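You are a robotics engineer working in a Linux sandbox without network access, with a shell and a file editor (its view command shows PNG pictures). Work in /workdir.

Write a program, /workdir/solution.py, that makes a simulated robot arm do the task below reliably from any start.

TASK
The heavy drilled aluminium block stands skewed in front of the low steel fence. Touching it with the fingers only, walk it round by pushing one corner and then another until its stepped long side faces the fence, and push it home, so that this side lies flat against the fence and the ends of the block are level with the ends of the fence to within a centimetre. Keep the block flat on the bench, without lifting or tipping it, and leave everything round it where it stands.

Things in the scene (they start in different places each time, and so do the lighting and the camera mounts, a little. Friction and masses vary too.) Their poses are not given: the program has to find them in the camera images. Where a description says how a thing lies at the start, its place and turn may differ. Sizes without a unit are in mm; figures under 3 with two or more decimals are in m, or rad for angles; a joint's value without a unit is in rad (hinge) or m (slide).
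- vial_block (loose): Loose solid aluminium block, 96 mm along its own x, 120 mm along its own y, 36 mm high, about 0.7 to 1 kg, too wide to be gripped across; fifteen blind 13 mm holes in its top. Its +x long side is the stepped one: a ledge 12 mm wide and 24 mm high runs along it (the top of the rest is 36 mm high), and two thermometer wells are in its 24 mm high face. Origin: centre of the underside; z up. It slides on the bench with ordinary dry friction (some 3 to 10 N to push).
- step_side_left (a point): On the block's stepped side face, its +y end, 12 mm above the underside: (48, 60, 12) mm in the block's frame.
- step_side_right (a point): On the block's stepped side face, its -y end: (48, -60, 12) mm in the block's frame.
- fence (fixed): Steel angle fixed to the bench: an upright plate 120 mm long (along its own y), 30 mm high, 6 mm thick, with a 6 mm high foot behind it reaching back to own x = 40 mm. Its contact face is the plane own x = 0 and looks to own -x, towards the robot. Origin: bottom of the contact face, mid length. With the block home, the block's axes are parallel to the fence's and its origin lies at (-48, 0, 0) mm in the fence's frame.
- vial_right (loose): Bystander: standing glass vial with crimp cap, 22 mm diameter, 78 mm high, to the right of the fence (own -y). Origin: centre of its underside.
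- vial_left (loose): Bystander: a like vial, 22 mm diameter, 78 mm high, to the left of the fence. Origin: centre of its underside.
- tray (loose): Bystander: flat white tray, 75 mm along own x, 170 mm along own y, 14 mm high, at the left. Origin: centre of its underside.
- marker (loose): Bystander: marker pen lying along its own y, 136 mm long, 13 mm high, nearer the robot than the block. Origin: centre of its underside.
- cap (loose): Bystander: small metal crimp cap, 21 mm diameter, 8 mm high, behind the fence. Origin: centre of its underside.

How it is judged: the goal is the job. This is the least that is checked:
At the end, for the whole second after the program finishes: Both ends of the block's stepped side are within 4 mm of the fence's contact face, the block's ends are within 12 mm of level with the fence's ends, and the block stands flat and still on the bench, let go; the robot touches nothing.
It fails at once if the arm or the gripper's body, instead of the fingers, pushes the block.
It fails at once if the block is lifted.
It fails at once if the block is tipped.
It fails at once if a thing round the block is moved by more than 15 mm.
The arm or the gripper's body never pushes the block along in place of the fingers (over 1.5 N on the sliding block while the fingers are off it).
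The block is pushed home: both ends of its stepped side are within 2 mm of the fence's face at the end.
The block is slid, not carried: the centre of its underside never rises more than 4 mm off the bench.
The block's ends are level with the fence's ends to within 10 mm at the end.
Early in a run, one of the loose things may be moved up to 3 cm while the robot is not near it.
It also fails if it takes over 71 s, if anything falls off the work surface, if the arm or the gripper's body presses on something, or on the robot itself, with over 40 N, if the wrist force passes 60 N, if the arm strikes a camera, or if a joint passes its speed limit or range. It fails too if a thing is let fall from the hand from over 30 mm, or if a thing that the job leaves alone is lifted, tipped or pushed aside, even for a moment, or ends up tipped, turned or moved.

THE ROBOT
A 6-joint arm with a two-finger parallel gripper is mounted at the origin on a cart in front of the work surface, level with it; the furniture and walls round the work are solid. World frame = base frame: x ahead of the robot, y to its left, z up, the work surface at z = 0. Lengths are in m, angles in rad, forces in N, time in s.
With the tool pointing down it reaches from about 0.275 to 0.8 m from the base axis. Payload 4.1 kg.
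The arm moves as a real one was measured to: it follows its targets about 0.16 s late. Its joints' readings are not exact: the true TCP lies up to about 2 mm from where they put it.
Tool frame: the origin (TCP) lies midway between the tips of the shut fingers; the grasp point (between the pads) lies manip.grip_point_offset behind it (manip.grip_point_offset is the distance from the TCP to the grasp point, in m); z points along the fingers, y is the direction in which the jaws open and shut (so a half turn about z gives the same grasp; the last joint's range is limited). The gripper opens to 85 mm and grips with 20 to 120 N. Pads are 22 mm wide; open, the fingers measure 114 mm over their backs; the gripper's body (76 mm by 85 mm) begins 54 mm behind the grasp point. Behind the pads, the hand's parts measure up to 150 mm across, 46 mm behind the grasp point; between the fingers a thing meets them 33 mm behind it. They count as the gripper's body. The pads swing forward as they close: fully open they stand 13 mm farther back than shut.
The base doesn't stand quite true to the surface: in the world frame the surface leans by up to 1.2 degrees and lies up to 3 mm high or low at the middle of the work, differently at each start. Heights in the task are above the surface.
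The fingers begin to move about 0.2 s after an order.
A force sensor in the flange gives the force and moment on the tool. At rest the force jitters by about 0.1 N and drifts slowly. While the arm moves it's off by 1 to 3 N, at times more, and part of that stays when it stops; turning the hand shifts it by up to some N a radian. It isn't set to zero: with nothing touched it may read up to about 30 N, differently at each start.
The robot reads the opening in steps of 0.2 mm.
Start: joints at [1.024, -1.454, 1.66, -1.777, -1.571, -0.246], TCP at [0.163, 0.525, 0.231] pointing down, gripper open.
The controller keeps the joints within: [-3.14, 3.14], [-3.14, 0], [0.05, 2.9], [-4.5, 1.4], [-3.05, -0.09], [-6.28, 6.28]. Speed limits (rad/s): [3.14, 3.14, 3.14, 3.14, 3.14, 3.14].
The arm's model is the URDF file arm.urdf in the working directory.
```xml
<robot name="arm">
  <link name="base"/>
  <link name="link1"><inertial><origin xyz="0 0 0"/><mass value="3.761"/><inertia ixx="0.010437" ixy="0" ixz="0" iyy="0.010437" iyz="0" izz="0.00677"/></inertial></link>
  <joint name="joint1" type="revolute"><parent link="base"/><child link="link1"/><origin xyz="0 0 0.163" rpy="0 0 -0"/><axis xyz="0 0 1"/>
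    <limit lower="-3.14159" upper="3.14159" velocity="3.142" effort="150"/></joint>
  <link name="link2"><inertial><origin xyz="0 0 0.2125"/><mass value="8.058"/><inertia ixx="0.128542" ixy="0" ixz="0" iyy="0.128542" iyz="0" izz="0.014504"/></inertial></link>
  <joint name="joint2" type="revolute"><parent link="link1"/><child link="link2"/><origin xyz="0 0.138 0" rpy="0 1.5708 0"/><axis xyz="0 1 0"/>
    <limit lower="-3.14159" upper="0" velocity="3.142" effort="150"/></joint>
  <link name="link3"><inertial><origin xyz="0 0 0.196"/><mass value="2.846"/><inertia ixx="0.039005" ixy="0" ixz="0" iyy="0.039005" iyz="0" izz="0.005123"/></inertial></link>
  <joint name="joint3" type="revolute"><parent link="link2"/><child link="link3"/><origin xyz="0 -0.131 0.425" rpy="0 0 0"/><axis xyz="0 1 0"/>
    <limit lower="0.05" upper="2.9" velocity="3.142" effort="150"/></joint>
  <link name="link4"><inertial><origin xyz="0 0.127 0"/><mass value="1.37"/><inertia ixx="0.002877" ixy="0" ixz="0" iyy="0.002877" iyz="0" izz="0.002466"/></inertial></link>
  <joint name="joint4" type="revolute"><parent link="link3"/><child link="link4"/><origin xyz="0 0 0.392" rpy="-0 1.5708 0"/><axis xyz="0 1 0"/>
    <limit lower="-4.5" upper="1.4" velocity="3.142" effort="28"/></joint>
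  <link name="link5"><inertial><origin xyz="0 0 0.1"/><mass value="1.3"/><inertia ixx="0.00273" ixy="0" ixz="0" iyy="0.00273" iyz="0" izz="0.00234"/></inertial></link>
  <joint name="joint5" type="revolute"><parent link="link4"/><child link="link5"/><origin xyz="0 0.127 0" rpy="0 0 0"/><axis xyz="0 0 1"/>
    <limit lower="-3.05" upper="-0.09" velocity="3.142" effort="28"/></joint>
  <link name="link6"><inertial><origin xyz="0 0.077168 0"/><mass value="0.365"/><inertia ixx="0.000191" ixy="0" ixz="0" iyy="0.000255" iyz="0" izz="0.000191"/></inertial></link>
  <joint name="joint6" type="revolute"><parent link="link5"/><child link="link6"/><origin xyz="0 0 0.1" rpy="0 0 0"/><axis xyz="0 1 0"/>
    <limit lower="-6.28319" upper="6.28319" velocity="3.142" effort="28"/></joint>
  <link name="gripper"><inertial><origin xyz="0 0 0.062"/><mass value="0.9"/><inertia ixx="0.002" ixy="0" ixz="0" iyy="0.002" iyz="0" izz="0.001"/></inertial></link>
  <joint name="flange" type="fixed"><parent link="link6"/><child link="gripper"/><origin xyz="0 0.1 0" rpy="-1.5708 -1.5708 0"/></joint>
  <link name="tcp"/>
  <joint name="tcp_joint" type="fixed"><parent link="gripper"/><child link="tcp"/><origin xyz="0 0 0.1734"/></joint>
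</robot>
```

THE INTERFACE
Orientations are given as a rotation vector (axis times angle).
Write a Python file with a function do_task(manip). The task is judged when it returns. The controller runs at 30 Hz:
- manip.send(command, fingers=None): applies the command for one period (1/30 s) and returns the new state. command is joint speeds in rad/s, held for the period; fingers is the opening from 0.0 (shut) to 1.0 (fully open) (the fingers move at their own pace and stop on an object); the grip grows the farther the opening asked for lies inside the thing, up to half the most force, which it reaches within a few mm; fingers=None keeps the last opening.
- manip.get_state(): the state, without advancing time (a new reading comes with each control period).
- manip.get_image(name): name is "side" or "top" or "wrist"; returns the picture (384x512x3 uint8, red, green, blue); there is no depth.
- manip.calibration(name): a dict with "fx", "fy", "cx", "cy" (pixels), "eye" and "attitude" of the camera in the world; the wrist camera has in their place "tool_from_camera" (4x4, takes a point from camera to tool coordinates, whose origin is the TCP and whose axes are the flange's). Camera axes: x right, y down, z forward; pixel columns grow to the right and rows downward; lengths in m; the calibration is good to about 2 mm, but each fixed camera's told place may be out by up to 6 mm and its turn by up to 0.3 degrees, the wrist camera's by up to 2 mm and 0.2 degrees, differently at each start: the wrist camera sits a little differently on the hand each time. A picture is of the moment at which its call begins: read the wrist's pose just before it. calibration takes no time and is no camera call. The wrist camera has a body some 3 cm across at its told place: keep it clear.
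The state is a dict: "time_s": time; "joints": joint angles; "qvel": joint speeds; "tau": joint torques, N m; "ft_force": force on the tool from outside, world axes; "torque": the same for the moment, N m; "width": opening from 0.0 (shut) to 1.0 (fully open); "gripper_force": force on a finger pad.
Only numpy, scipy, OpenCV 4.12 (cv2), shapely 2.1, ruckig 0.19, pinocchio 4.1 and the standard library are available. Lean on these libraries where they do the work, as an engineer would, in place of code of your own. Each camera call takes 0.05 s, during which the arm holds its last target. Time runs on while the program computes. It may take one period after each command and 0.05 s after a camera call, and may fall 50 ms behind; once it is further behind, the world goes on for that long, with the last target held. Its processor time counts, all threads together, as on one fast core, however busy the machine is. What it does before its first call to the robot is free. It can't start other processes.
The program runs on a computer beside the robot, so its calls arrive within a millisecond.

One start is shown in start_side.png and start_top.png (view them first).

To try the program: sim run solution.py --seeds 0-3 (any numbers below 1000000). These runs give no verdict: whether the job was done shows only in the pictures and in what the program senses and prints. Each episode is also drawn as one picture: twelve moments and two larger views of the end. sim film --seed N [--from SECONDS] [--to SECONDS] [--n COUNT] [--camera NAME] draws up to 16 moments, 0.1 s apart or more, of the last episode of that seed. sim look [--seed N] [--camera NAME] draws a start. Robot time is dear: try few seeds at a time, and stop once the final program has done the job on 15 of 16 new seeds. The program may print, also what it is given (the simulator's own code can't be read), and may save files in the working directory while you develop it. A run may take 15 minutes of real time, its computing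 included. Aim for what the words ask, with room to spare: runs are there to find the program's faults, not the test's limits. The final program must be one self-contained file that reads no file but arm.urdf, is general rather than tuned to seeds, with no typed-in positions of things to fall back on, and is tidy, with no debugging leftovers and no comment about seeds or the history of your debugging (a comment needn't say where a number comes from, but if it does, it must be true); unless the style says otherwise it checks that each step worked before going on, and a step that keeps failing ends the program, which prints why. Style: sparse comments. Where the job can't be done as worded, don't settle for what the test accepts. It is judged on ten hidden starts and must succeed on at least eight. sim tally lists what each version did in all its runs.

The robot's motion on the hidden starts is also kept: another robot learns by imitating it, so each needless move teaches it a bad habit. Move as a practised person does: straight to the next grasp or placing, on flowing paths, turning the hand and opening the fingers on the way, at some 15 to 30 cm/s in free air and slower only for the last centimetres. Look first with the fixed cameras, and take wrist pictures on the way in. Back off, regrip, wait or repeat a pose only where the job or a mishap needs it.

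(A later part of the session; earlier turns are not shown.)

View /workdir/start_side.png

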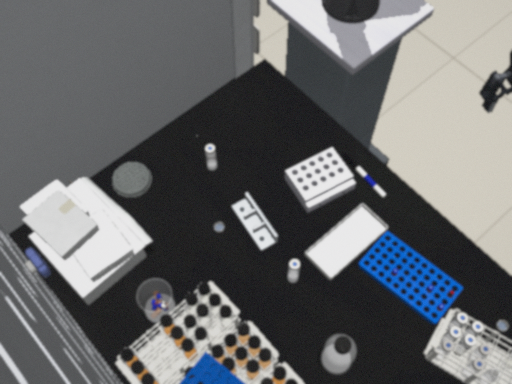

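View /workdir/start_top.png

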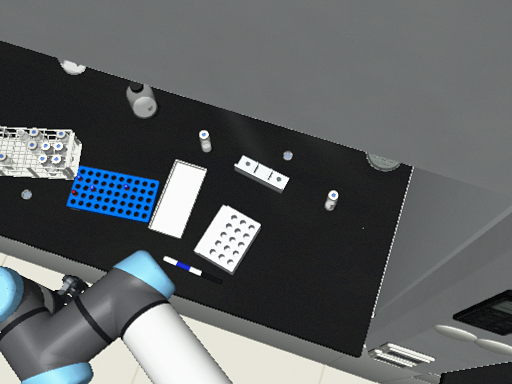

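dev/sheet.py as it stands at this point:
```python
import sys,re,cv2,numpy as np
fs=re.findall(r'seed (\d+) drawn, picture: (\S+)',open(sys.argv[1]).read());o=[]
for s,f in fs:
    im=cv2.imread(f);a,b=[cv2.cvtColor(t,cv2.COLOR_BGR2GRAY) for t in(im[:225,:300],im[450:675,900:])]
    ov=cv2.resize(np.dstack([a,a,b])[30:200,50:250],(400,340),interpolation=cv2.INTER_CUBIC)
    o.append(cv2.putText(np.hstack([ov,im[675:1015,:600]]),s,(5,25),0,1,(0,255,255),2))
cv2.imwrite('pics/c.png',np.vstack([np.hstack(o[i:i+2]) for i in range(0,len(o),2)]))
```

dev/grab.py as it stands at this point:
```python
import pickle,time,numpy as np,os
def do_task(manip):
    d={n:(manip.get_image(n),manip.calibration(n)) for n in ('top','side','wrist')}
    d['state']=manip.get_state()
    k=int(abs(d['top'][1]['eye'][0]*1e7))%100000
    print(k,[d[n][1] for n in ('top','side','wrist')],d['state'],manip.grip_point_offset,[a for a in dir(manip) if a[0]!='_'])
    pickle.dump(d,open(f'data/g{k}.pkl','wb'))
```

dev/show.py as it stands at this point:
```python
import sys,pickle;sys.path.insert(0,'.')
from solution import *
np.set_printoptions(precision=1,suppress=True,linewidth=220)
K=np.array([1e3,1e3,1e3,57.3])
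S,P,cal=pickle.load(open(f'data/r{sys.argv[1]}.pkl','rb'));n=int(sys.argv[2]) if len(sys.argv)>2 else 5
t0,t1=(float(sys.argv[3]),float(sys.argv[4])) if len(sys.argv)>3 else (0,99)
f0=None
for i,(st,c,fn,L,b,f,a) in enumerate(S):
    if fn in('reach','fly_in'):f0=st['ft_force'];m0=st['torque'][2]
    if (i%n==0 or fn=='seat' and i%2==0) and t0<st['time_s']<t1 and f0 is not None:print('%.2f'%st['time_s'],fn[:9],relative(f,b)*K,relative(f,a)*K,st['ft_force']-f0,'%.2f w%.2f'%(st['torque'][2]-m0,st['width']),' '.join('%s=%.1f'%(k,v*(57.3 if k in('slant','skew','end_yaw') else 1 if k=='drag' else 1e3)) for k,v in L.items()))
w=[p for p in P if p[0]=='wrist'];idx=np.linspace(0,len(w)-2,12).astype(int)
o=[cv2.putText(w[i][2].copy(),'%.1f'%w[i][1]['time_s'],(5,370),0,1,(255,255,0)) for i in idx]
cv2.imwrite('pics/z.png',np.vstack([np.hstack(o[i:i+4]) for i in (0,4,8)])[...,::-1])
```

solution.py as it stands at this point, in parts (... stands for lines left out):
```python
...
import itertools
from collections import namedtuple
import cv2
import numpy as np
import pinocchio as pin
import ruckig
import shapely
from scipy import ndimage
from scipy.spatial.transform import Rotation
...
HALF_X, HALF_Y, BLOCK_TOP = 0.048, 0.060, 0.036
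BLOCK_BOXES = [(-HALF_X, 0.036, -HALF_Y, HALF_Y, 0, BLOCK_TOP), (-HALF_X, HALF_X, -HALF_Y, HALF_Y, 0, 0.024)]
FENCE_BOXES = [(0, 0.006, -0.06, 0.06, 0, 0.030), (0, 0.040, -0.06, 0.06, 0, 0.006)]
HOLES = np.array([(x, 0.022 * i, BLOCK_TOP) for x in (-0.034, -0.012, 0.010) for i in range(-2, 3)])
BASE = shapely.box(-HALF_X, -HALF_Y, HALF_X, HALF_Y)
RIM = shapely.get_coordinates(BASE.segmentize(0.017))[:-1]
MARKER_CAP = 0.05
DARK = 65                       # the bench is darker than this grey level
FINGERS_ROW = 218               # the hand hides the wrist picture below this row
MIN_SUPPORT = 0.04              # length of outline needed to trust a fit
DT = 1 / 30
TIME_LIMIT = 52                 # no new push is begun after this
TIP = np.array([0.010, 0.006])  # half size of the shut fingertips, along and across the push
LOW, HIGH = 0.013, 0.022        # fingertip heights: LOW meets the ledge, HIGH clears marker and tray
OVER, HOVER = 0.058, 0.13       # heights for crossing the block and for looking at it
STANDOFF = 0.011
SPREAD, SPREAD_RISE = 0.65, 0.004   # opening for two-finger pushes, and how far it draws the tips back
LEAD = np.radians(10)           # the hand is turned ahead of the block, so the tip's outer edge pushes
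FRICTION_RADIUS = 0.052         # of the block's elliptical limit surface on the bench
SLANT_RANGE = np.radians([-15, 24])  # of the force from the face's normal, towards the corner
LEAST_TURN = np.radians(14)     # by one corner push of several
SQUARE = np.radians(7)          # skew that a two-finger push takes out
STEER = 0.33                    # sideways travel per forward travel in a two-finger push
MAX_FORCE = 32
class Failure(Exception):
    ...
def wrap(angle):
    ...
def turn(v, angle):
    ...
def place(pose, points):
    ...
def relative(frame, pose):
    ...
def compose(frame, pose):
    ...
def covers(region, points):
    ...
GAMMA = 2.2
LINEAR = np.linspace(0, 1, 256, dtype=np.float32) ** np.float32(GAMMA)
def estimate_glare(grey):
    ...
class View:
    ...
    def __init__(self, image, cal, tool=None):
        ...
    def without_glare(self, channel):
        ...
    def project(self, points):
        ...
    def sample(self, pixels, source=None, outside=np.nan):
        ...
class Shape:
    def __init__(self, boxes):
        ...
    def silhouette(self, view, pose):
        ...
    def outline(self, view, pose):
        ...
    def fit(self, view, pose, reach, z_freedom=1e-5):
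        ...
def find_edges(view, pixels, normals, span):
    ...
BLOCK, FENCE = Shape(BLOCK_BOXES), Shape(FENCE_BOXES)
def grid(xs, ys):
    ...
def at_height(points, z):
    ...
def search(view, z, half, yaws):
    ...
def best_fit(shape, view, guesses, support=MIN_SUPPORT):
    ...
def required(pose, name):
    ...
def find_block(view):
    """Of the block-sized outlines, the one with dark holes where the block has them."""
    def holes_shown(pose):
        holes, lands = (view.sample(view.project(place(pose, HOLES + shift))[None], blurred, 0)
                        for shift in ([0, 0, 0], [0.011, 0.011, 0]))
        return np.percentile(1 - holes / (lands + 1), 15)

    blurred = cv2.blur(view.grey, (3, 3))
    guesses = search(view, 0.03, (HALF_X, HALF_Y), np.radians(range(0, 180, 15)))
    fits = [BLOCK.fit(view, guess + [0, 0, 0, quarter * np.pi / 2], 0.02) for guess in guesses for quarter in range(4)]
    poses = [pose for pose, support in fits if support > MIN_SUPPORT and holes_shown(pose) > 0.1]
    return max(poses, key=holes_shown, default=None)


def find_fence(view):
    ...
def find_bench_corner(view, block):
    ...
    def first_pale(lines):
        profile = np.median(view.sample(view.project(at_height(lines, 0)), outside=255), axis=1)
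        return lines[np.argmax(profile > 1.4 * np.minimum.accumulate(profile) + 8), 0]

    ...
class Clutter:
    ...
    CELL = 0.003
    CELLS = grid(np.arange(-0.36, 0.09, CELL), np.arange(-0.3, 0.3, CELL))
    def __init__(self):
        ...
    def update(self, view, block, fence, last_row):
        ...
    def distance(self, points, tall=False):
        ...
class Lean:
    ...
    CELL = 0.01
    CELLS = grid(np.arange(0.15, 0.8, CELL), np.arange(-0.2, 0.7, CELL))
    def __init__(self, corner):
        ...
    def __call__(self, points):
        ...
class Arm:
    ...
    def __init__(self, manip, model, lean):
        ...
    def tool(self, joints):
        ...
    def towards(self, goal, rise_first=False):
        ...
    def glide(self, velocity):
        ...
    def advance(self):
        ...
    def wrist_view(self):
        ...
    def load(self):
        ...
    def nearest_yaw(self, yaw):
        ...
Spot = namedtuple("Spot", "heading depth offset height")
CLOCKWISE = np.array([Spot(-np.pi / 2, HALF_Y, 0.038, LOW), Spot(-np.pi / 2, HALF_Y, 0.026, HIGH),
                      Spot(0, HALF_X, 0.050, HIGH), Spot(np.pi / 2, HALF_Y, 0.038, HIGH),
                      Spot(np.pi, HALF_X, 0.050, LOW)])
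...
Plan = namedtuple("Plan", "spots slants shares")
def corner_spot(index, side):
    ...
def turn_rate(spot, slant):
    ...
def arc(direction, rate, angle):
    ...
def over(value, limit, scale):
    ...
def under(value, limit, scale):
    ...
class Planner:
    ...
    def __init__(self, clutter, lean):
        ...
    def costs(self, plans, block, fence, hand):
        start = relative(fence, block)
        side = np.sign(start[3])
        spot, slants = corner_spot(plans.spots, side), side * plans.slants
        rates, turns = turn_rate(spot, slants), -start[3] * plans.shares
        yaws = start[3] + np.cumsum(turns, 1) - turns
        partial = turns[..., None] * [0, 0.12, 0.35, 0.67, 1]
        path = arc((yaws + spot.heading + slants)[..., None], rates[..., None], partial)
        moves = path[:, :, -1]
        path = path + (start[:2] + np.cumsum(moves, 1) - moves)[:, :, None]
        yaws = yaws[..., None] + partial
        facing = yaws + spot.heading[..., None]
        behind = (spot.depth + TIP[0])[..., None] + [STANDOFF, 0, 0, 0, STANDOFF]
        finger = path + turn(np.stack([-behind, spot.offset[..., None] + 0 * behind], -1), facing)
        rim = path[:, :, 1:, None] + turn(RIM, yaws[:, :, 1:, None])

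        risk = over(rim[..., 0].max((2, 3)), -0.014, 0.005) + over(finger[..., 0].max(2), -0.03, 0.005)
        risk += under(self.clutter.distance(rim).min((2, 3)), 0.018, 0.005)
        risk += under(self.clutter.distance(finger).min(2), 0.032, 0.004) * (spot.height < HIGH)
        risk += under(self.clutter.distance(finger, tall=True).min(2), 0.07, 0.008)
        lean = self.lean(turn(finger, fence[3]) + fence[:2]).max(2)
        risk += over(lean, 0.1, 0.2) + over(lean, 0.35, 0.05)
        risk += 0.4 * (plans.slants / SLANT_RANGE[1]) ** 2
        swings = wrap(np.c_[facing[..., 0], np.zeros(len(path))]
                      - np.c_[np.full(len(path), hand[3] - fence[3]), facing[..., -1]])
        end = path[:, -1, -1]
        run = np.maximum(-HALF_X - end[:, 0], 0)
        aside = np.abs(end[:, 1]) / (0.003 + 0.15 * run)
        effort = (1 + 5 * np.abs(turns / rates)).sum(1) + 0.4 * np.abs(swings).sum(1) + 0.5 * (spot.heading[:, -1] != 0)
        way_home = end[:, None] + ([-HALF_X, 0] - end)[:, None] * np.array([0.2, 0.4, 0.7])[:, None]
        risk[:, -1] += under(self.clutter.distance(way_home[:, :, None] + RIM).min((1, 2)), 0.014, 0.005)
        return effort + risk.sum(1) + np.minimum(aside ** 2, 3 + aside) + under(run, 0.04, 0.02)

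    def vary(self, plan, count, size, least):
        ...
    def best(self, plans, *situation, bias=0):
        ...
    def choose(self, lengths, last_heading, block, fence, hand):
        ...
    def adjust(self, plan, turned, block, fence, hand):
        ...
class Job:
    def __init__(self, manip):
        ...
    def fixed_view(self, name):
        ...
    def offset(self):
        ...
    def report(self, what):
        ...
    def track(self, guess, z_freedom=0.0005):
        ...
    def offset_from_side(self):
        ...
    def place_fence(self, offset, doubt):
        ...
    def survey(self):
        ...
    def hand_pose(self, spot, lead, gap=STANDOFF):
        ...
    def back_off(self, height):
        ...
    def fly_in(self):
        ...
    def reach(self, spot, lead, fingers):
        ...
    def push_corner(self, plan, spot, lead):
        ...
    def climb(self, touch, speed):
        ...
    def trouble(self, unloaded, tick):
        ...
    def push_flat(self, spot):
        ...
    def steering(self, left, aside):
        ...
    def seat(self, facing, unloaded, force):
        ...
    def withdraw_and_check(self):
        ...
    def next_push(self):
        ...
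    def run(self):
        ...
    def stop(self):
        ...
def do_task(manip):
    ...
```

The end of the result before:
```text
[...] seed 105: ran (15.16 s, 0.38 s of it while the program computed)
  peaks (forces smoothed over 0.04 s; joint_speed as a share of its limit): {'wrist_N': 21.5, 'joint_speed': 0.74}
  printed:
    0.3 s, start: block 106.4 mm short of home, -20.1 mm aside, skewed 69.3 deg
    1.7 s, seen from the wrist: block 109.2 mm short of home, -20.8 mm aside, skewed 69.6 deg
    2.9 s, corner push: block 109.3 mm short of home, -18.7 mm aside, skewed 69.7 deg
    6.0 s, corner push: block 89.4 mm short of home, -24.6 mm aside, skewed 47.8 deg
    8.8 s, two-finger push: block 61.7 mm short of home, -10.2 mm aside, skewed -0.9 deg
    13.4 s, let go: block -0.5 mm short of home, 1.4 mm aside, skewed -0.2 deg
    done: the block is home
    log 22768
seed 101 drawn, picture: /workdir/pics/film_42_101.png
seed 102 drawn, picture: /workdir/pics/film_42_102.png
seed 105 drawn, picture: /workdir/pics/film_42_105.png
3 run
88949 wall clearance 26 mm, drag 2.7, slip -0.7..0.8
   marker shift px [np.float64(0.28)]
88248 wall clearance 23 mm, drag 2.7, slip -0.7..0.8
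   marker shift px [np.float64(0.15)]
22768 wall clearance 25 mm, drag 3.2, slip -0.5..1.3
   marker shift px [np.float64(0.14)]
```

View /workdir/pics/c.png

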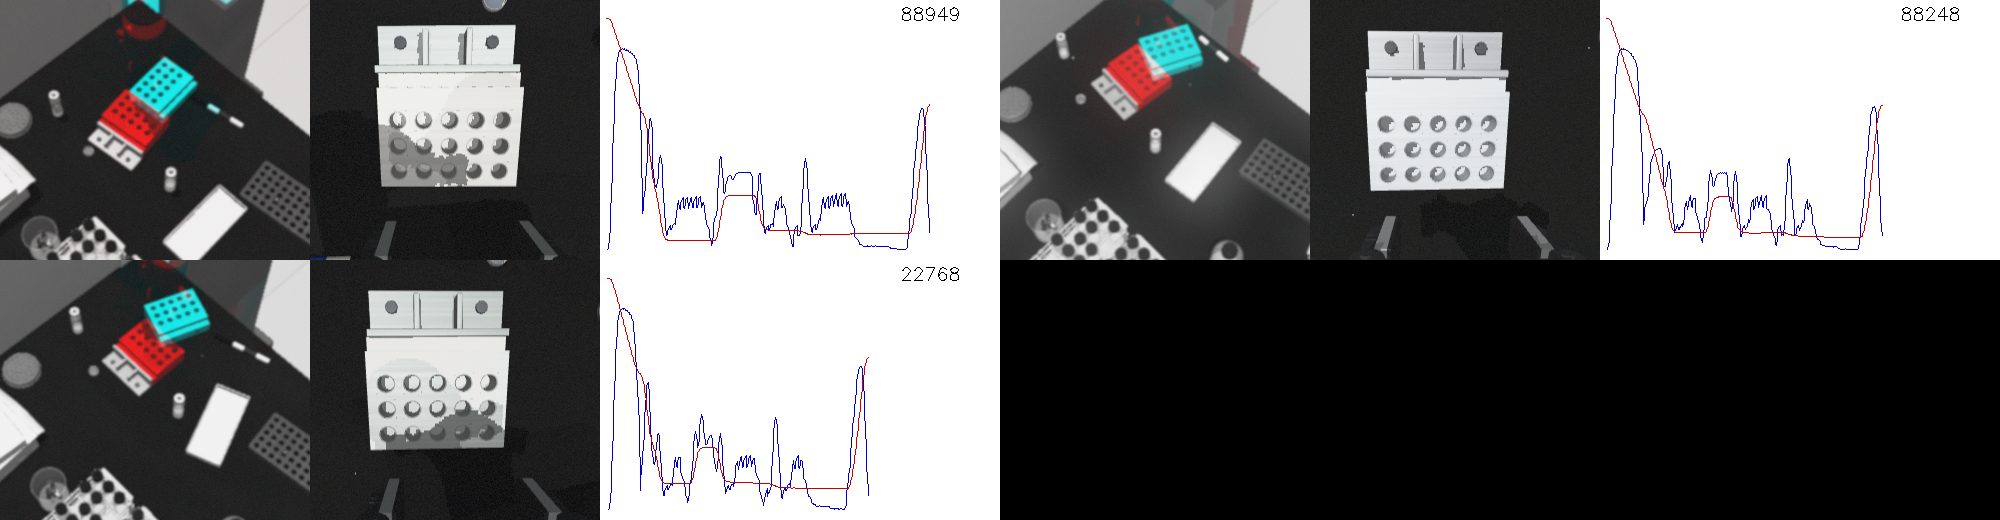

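```bash
cd /workdir; python3 - <<'E'
exec(open('dev/ed.py').read())
rep("risk += under(self.clutter.distance(rim).min((2, 3)), 0.018, 0.005)","risk += under(self.clutter.distance(rim).min(3), 0.018, 0.007).sum(2)")
save()
E
python3 dev/t2.py | head -10 | cut -c1-40,76-; sim run solution.py --seeds 5,101 | tee dev/a.txt | grep -v drawn;  python3 dev/sheet.py dev/a.txt
```

View /workdir/pics/c.png

```text
0 [-144.4   29.2    0.    78.5] [291.9  2] [11.   6.4] [64.5 14. ] [3.9] 0.27 0.094
1 [-155.4   -6.3    0.    63.1] [284.4  21.7  7.5] [26.8 36.3] [4.4] 0.23 0.098
2 [-150.2   14.5    0.    46.2] [291.9  2] [1.1 1. ] [20.8 25.4] [3.8] 0.23 0.097
3 [-163.    -4.9   -0.    50.8] [287.7 -2] [5.9 5.8] [14.  36.8] [3.7] 0.23 0.094
4 [-147.5   -8.     0.    51.1] [282.8  2] [9.5 8.7] [14.  37.1] [3.9] 0.22 0.093
5 [-162.3   -9.3    0.    45.5] [286.   2] [24.  23.8] [25.4 20.2] [9.1] 0.18 0.081
6 [-139.7    9.9    0.    58.8] [289.6  2.8 1.1] [25.8 33. ] [3.7] 0.20 0.072
7 [-158.1   25.8    0.    83.3] [289.4  17.6  8.7] [69.3 14. ] [4.1] 0.18 0.080
8 [-142.6   -7.2    0.    61.1] [287.5  2] [20.7  8.8] [25.3 35.7] [4.5] 0.18 0.097
9 [-159.1  -29.7    0.    90. ] [295.5  24.  12.5] [38.9 51.1] [5.2] 0.20 0.077
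seed 5: ran (13.77 s, 0.43 s of it while the program computed)
  peaks (forces smoothed over 0.04 s; joint_speed as a share of its limit): {'wrist_N': 20.13, 'joint_speed': 0.76}
  printed:
    0.3 s, start: block 114.3 mm short of home, -9.3 mm aside, skewed 45.5 deg
    1.6 s, seen from the wrist: block 114.2 mm short of home, -8.3 mm aside, skewed 45.5 deg
    2.8 s, corner push: block 114.5 mm short of home, -8.7 mm aside, skewed 45.6 deg
    6.0 s, corner push: block 98.5 mm short of home, -21.3 mm aside, skewed 22.0 deg
    8.1 s, two-finger push: block 87.3 mm short of home, -13.9 mm aside, skewed -1.3 deg
    12.4 s, let go: block 0.1 mm short of home, -1.1 mm aside, skewed 0.3 deg
    done: the block is home
seed 101: ran (17.94 s, 0.33 s of it while the program computed)
  peaks (forces smoothed over 0.04 s; joint_speed as a share of its limit): {'wrist_N': 21.66, 'joint_speed': 0.74}
  printed:
    0.2 s, start: block 108.6 mm short of home, -1.0 mm aside, skewed 86.6 deg
    1.9 s, seen from the wrist: block 105.1 mm short of home, -1.3 mm aside, skewed 86.5 deg
    3.1 s, corner push: block 105.2 mm short of home, -2.1 mm aside, skewed 86.3 deg
    8.1 s, corner push: block 154.8 mm short of home, -40.6 mm aside, skewed 25.4 deg
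    10.3 s, two-finger push: block 136.3 mm short of home, -34.2 mm aside, skewed 0.1 deg
    16.6 s, let go: block 0.6 mm short of home, -0.8 mm aside, skewed -0.4 deg
    done: the block is home
2 run
```

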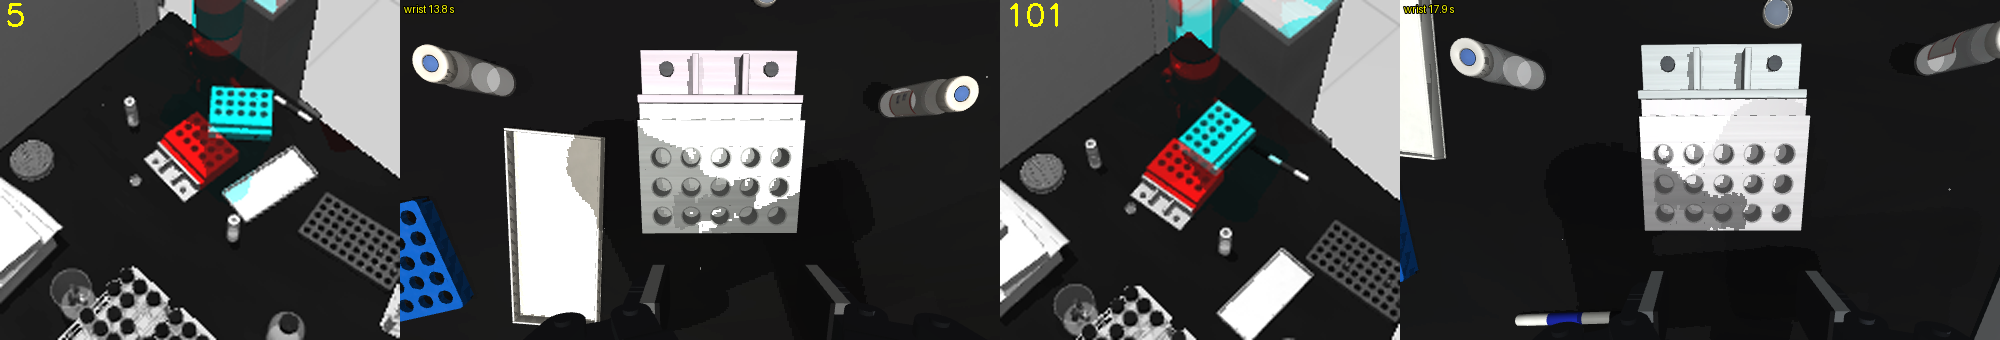

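```bash
cd /workdir; sim run solution.py --seeds 200-207 | tee dev/a.txt | grep -v -e drawn -e printed;  python3 dev/sheet.py dev/a.txt
```

View /workdir/pics/c.png

```text
seed 200: ran (14.43 s, 0.33 s of it while the program computed)
  peaks (forces smoothed over 0.04 s; joint_speed as a share of its limit): {'wrist_N': 17.72, 'joint_speed': 0.78}
    0.3 s, start: block 103.9 mm short of home, 3.9 mm aside, skewed 61.2 deg
    1.8 s, seen from the wrist: block 100.5 mm short of home, 5.3 mm aside, skewed 61.2 deg
    3.0 s, corner push: block 100.5 mm short of home, 5.1 mm aside, skewed 61.3 deg
    6.1 s, corner push: block 86.0 mm short of home, -10.2 mm aside, skewed 39.5 deg
    8.7 s, two-finger push: block 57.9 mm short of home, -1.4 mm aside, skewed -0.9 deg
    13.1 s, let go: block 0.6 mm short of home, -0.0 mm aside, skewed -0.1 deg
    done: the block is home
seed 201: ran (14.52 s, 0.32 s of it while the program computed)
  peaks (forces smoothed over 0.04 s; joint_speed as a share of its limit): {'wrist_N': 21.37, 'joint_speed': 0.79}
    0.2 s, start: block 99.9 mm short of home, 1.5 mm aside, skewed 69.8 deg
    1.9 s, seen from the wrist: block 100.1 mm short of home, 2.7 mm aside, skewed 69.3 deg
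    3.0 s, corner push: block 100.0 mm short of home, 2.6 mm aside, skewed 69.5 deg
    6.5 s, corner push: block 78.8 mm short of home, -14.0 mm aside, skewed 40.9 deg
    9.1 s, two-finger push: block 50.2 mm short of home, -2.6 mm aside, skewed -0.6 deg
    13.2 s, let go: block 0.4 mm short of home, -0.8 mm aside, skewed 0.3 deg
    done: the block is home
seed 202: ran (15.22 s, 0.25 s of it while the program computed)
  peaks (forces smoothed over 0.04 s; joint_speed as a share of its limit): {'wrist_N': 20.8, 'joint_speed': 0.8}
    0.2 s, start: block 109.5 mm short of home, -4.5 mm aside, skewed 83.6 deg
    1.7 s, seen from the wrist: block 109.1 mm short of home, -3.5 mm aside, skewed 83.5 deg
    2.9 s, corner push: block 109.3 mm short of home, -3.2 mm aside, skewed 83.4 deg
    6.5 s, corner push: block 81.5 mm short of home, -16.4 mm aside, skewed 44.4 deg
    9.3 s, two-finger push: block 53.4 mm short of home, -1.6 mm aside, skewed -0.4 deg
    13.9 s, let go: block -0.0 mm short of home, 0.3 mm aside, skewed -0.0 deg
    done: the block is home
seed 203: ran (15.32 s, 0.28 s of it while the program computed)
  peaks (forces smoothed over 0.04 s; joint_speed as a share of its limit): {'wrist_N': 18.56, 'joint_speed': 0.77}
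    0.3 s, start: block 109.6 mm short of home, 25.5 mm aside, skewed 64.4 deg
    1.7 s, seen from the wrist: block 108.1 mm short of home, 25.9 mm aside, skewed 65.2 deg
    2.8 s, corner push: block 108.3 mm short of home, 27.2 mm aside, skewed 65.5 deg
    6.3 s, corner push: block 73.2 mm short of home, -4.1 mm aside, skewed 28.4 deg
    8.7 s, two-finger push: block 50.5 mm short of home, -2.0 mm aside, skewed -0.8 deg
    14.0 s, let go: block -0.0 mm short of home, 0.2 mm aside, skewed -0.3 deg
    done: the block is home
seed 204: ran (14.84 s, 0.39 s of it while the program computed)
  peaks (forces smoothed over 0.04 s; joint_speed as a share of its limit): {'wrist_N': 24.51, 'joint_speed': 0.77}
    0.3 s, start: block 116.6 mm short of home, -21.0 mm aside, skewed 56.2 deg
    1.9 s, seen from the wrist: block 115.7 mm short of home, -20.8 mm aside, skewed 56.4 deg
    3.1 s, corner push: block 115.7 mm short of home, -20.9 mm aside, skewed 56.5 deg
    6.1 s, corner push: block 108.4 mm short of home, -28.6 mm aside, skewed 42.4 deg
    8.8 s, two-finger push: block 87.0 mm short of home, -12.4 mm aside, skewed -0.6 deg
    13.5 s, let go: block 0.2 mm short of home, -0.2 mm aside, skewed 0.1 deg
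    done: the block is home
seed 205: ran (16.41 s, 0.34 s of it while the program computed)
  peaks (forces smoothed over 0.04 s; joint_speed as a share of its limit): {'wrist_N': 17.48, 'joint_speed': 0.79}
    0.3 s, start: block 106.9 mm short of home, -25.7 mm aside, skewed 47.7 deg
    1.9 s, seen from the wrist: block 105.1 mm short of home, -25.1 mm aside, skewed 47.3 deg
    3.1 s, corner push: block 105.5 mm short of home, -24.9 mm aside, skewed 47.3 deg
    6.4 s, corner push: block 84.0 mm short of home, -13.8 mm aside, skewed 13.3 deg
    9.4 s, two-finger push: block 83.7 mm short of home, 1.5 mm aside, skewed -0.3 deg
    15.1 s, let go: block 0.4 mm short of home, -0.6 mm aside, skewed -0.0 deg
    done: the block is home
seed 206: ran (15.3 s, 0.35 s of it while the program computed)
  peaks (forces smoothed over 0.04 s; joint_speed as a share of its limit): {'wrist_N': 20.55, 'joint_speed': 0.74}
    0.3 s, start: block 94.3 mm short of home, -26.9 mm aside, skewed 84.7 deg
    1.9 s, seen from the wrist: block 94.2 mm short of home, -26.0 mm aside, skewed 84.9 deg
    3.2 s, corner push: block 94.6 mm short of home, -25.1 mm aside, skewed 84.9 deg
    6.5 s, corner push: block 69.4 mm short of home, -26.7 mm aside, skewed 53.2 deg
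    9.5 s, two-finger push: block 44.5 mm short of home, -7.0 mm aside, skewed -1.0 deg
    13.9 s, let go: block 0.5 mm short of home, -0.3 mm aside, skewed -0.1 deg
    done: the block is home
seed 207: ran (13.97 s, 0.29 s of it while the program computed)
  peaks (forces smoothed over 0.04 s; joint_speed as a share of its limit): {'wrist_N': 22.81, 'joint_speed': 0.8}
    0.2 s, start: block 95.8 mm short of home, -0.5 mm aside, skewed 56.6 deg
    1.8 s, seen from the wrist: block 97.7 mm short of home, -2.3 mm aside, skewed 57.3 deg
    3.0 s, corner push: block 97.9 mm short of home, -2.1 mm aside, skewed 57.2 deg
    5.9 s, corner push: block 88.4 mm short of home, -13.0 mm aside, skewed 41.9 deg
    8.5 s, two-finger push: block 57.7 mm short of home, -2.9 mm aside, skewed -1.4 deg
    12.6 s, let go: block -0.7 mm short of home, 1.3 mm aside, skewed -0.1 deg
    done: the block is home
8 run
```

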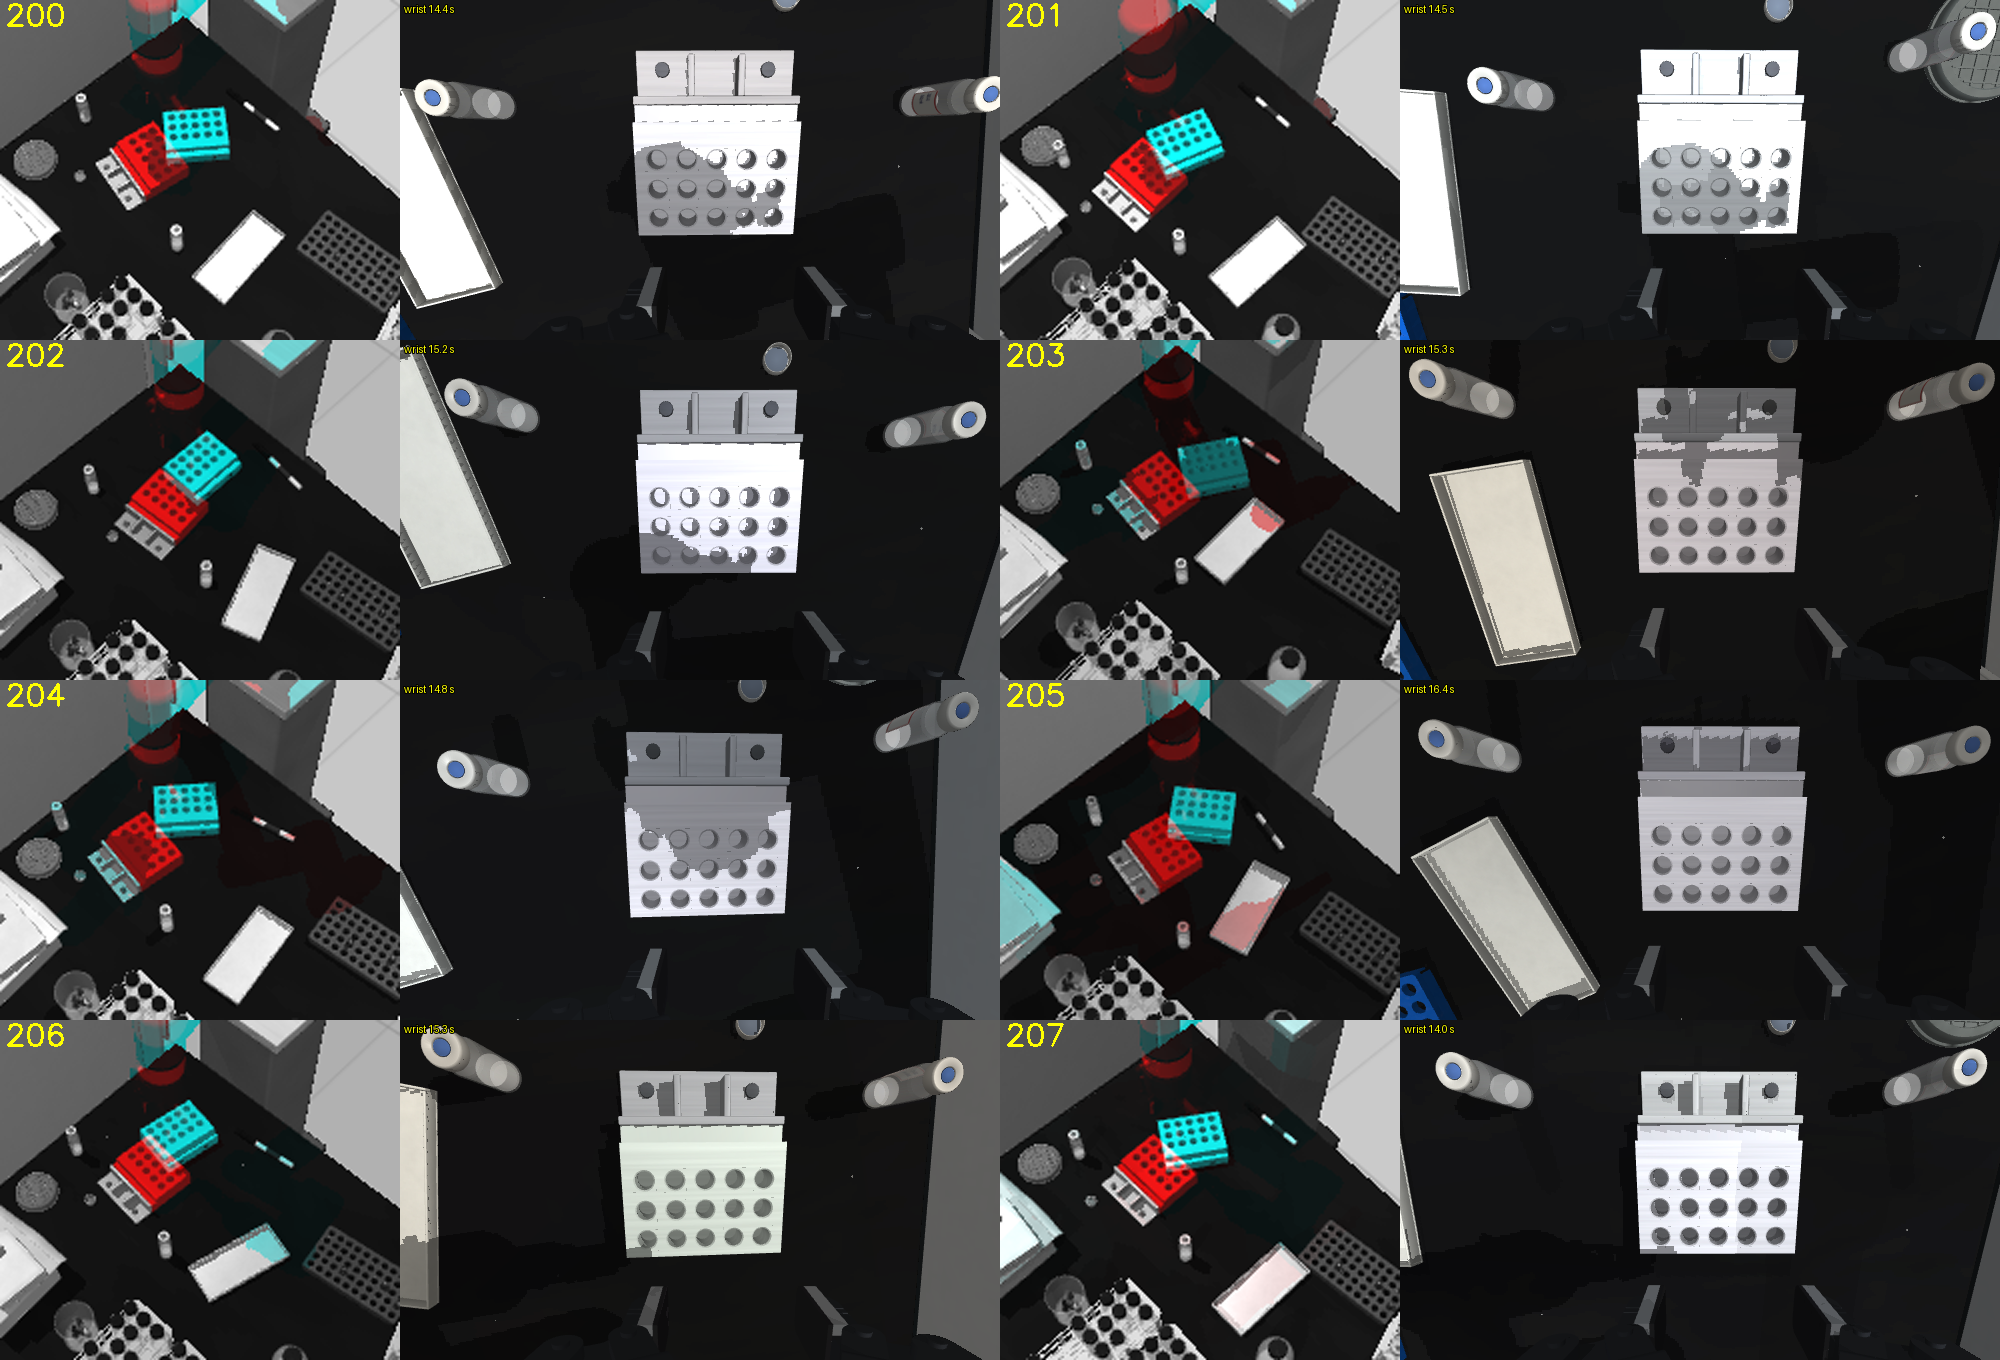

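```bash
cd /workdir; sed -i '/print(k/d' dev/grab.py; sim run dev/grab.py --seeds 203,106,300-323 | tail -1; cat > dev/t4.py <<'E'
import sys,pickle,glob;sys.path.insert(0,'.')
from solution import *
np.set_printoptions(precision=2,suppress=True,linewidth=200)
K=np.array([1e3,1e3,1e3,57.3])
def hs(view,pose):
    bl=cv2.blur(view.grey,(3,3))
    h,l=(view.sample(view.project(place(pose,HOLES+s))[None],bl,0) for s in([0,0,0],[.011,.011,0]))
    return np.percentile(1-h/(l+1),15),np.median(1-h/(l+1)),l.min()
o=[]
for f in sorted(glob.glob('data/g*.pkl')):
    d=pickle.load(open(f,'rb'));T=View(*d['top']);V=View(*d['side']);b=find_block(T);fe=find_fence(T)
    o.append(cv2.putText(T.image[120:320,150:400].copy(),f[6:-4],(2,195),0,.5,(255,255,0)))
    if b is None or fe is None: print(f,'FAIL',b,fe);continue
    sf,q=FENCE.fit(V,fe,.02);sb,qb=BLOCK.fit(V,compose(sf,relative(fe,b)),.012)
    print(f[6:-4],(relative(fe,b)*K).round(),np.r_[hs(T,b),hs(T,b+[0,0,0,np.pi])[:2]],np.array([FENCE.fit(T,fe,.005)[1],q,qb]),((relative(sf,sb)-relative(fe,b))*K).round(1),(find_bench_corner(T,b)*1e3).round())
o+=[o[0]*0]*(-len(o)%7)
cv2.imwrite('pics/z.png',np.vstack([np.hstack(o[i:i+7]) for i in range(0,len(o),7)])[...,::-1])
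E
python3 dev/t4.py
```

View /workdir/pics/z.png

```text
26 run
10532 [-162.    8.   -0.   68.] [  0.37   0.44 250.64   0.     0.39] [0.18 0.08 0.18] [-2.9  0.6  0.  -0.5] [288.  -0.]
12615 [-150.   28.    0.   84.] [  0.21   0.28 246.76   0.01   0.29] [0.18 0.09 0.21] [ 0.6  0.1  0.  -0.2] [298. -10.]
12682 [-140.   24.    0.   44.] [  0.53   0.54 247.97   0.     0.49] [0.17 0.09 0.24] [-2.1  1.4  0.   0.3] [290.  -4.]
13245 [-140.  -26.    0.   56.] [  0.34   0.39 242.46   0.05   0.34] [0.17 0.1  0.17] [-1.   2.6  0.  -0.4] [290.   1.]
14256 [-146.   26.    0.   61.] [  0.34   0.37 251.57   0.03   0.27] [0.09 0.08 0.23] [0.3 0.  0.  1. ] [285.  -6.]
14842 [-154.  -10.    0.   76.] [  0.35   0.39 252.6    0.     0.44] [0.12 0.08 0.2 ] [-2.3 -1.6  0.   0.4] [284.  -1.]
24611 [-150.  -15.    0.   72.] [  0.3    0.36 250.51   0.     0.45] [0.09 0.07 0.22] [-2.8 -2.7  0.  -0.2] [283. -10.]
26850 [-150.  -19.    0.   66.] [  0.25   0.31 243.28   0.01   0.38] [0.17 0.08 0.22] [-3.2 -3.5  0.   0.4] [290. -14.]
30307 [-159.   20.    0.   43.] [  0.51   0.52 239.54   0.01   0.51] [0.18 0.09 0.23] [-1.4 -0.4  0.   0.3] [287.   0.]
32756 [-160.   33.    0.   63.] [  0.45   0.48 246.91   0.     0.56] [0.18 0.08 0.21] [-2.5 -1.7  0.  -0. ] [290.  -8.]
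38370 [-141.   16.    0.   45.] [  0.56   0.57 240.47  -0.     0.57] [0.17 0.09 0.24] [-2.7  0.5  0.   0.7] [286. -13.]
40673 [-140.   26.    0.   55.] [  0.46   0.47 238.88   0.04   0.42] [0.13 0.08 0.24] [1.1 2.2 0.  0.1] [284. -10.]
46 [-151.  -11.   -0.   76.] [  0.41   0.46 248.39   0.     0.45] [0.19 0.08 0.2 ] [ 1.5  0.1  0.  -0.1] [290.   2.]
48713 [-161.  -16.    0.   57.] [  0.45   0.49 245.32  -0.     0.49] [0.17 0.08 0.24] [ 0.8  1.4  0.  -0.2] [286.  -7.]
51277 [-153.    5.   -0.   67.] [  0.53   0.55 245.36   0.     0.53] [0.07 0.07 0.16] [ 0.7  1.7  0.  -0.1] [282.  -5.]
52808 [-139.   16.    0.   79.] [  0.37   0.39 249.02   0.     0.39] [0.17 0.09 0.21] [-0.7 -0.9  0.   0.1] [284. -11.]
60730 [-155.  -21.    0.   82.] [  0.31   0.39 250.59   0.01   0.34] [0.18 0.08 0.22] [-2.3 -1.5  0.   0.9] [287.  -5.]
64755 [-158.   26.    0.   64.] [  0.2    0.22 147.24   0.     0.26] [0.14 0.08 0.24] [1.3 0.3 0.  0.1] [287.   1.]
68242 [-158.  -17.    0.   76.] [  0.39   0.41 244.66   0.03   0.36] [0.17 0.09 0.22] [-0.7 -2.2  0.   0.7] [290.  -7.]
70854 [-163.   22.    0.   47.] [  0.47   0.48 228.98   0.05   0.47] [0.16 0.09 0.24] [ 1.6 -0.6  0.   0.7] [296.  -5.]
73259 [-161.  -17.    0.   77.] [  0.31   0.38 242.66   0.     0.41] [0.17 0.08 0.2 ] [ 1.2  0.6  0.  -0. ] [295.  -8.]
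77327 [-160.   16.    0.   90.] [  0.45   0.5  253.75   0.02   0.46] [0.17 0.09 0.21] [-1.9 -2.3  0.   0.4] [292. -13.]
79169 [-159.  -29.   -0.   81.] [  0.5    0.55 245.56   0.01   0.5 ] [0.16 0.08 0.21] [ 1.1 -0.2  0.   0.1] [342.  -7.]
80376 [-144.  -26.    0.   84.] [  0.6    0.61 252.     0.     0.58] [0.15 0.08 0.22] [-1.4 -1.3  0.   0.4] [294.  -9.]
86538 [-147.   23.    0.   77.] [  0.48   0.49 235.84   0.     0.5 ] [0.08 0.08 0.23] [-0.2  0.9  0.   0.2] [286.  -8.]
92433 [-151.   28.    0.   52.] [  0.25   0.3  253.     0.     0.36] [0.16 0.09 0.23] [-0.1  1.5  0.  -0.5] [284.  -5.]
```

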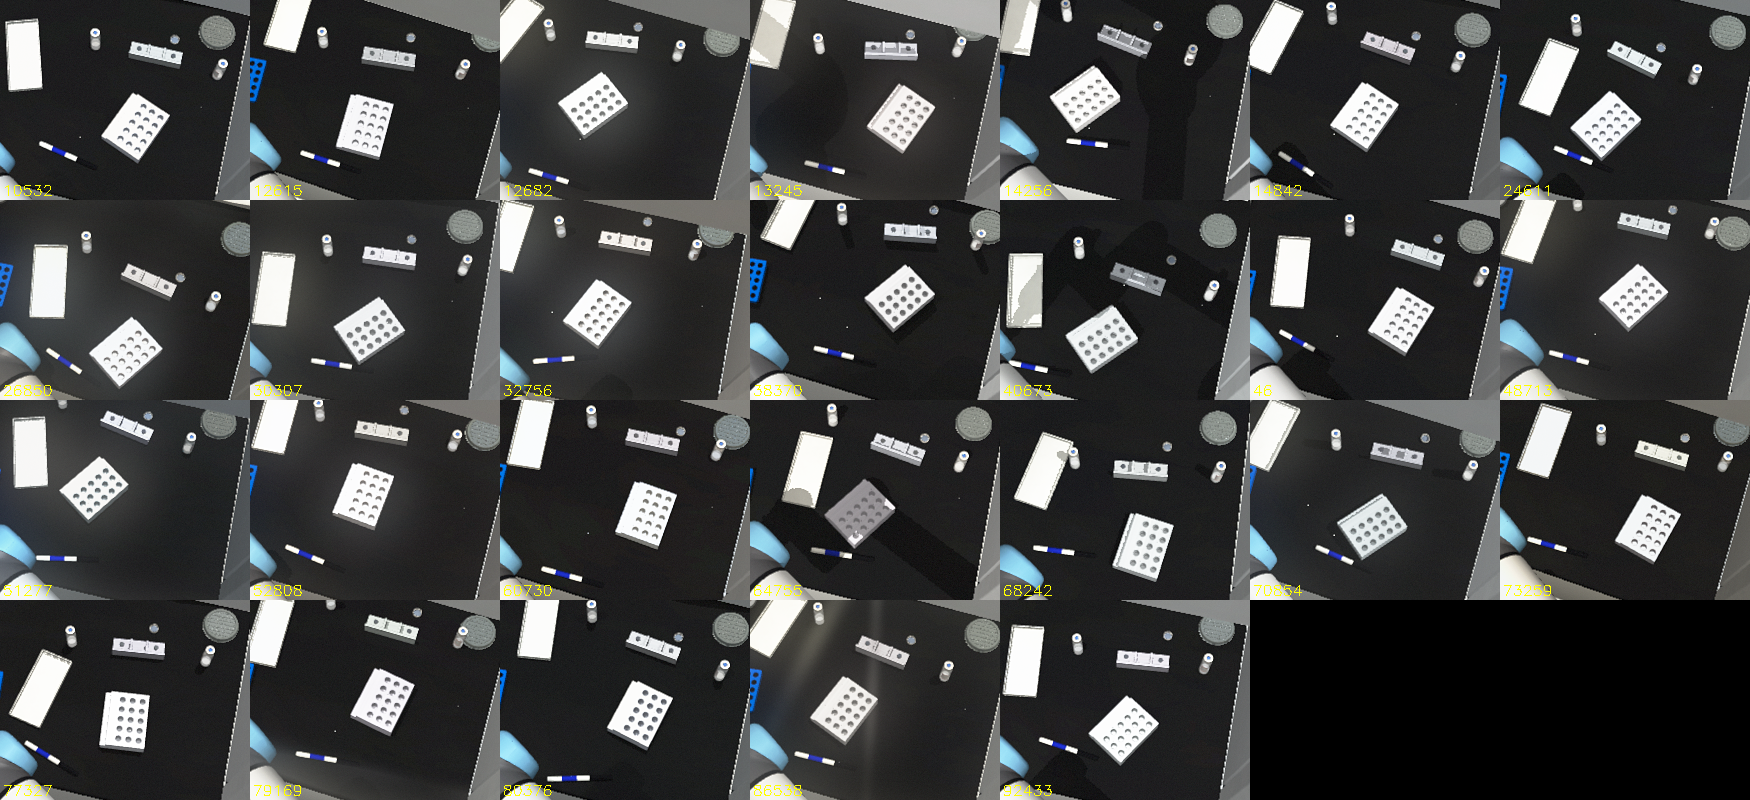

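```bash
cd /workdir; python3 - <<'E'
exec(open('dev/ed.py').read())
rep('''        return lines[np.argmax(profile > 1.4 * np.minimum.accumulate(profile) + 8), 0]
''','''        sharp = profile - np.r_[profile[:6], profile[:-6]] > 14
        return lines[np.argmax(sharp & (profile > 1.4 * np.minimum.accumulate(profile) + 8)), 0]
''')
rep("holes_shown(pose) > 0.1]","holes_shown(pose) > 0.07]")
save()
E
python3 dev/t4.py | awk '{print $1,$(NF-1),$NF}' | tr '\n' ';'; echo; python3 dev/t2.py | head -10 | cut -c1-48; awk 'length>120' solution.py; python3 -m pyflakes solution.py 2>&1 | head -3
```

```text
10532 [288. -0.];12615 [298. -10.];12682 [290. -4.];13245 [290. 1.];14256 [285. -7.];14842 [284. -1.];24611 [283. -11.];26850 [290. -14.];30307 [287. 0.];32756 [290. -8.];38370 [286. -13.];40673 [284. -10.];46 [290. 2.];48713 [286. -7.];51277 [281. -5.];52808 [284. -11.];60730 [287. -5.];64755 [287. 1.];68242 [290. -7.];70854 [296. -5.];73259 [295. -8.];77327 [291. -13.];79169 [284. -7.];80376 [294. -9.];86538 [286. -8.];92433 [284. -5.];
0 [-144.4   29.2    0.    78.5] [290.9  -8.2] [-
1 [-155.4   -6.3    0.    63.1] [284.4   0.6] [ 
2 [-150.2   14.5    0.    46.2] [291.9  -6. ] [ 
3 [-163.    -4.9   -0.    50.8] [287.7 -10.3] [ 
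4 [-147.5   -8.     0.    51.1] [282.8  -6.1] [ 
5 [-162.3   -9.3    0.    45.5] [285.   -6.2] [ 
6 [-139.7    9.9    0.    58.8] [289.6  -8.4] [-
7 [-158.1   25.8    0.    83.3] [289.4  -5.2] [-
8 [-142.6   -7.2    0.    61.1] [287.5  -9. ] [ 
9 [-159.1  -29.7    0.    90. ] [295.5  -5.7] [-
```

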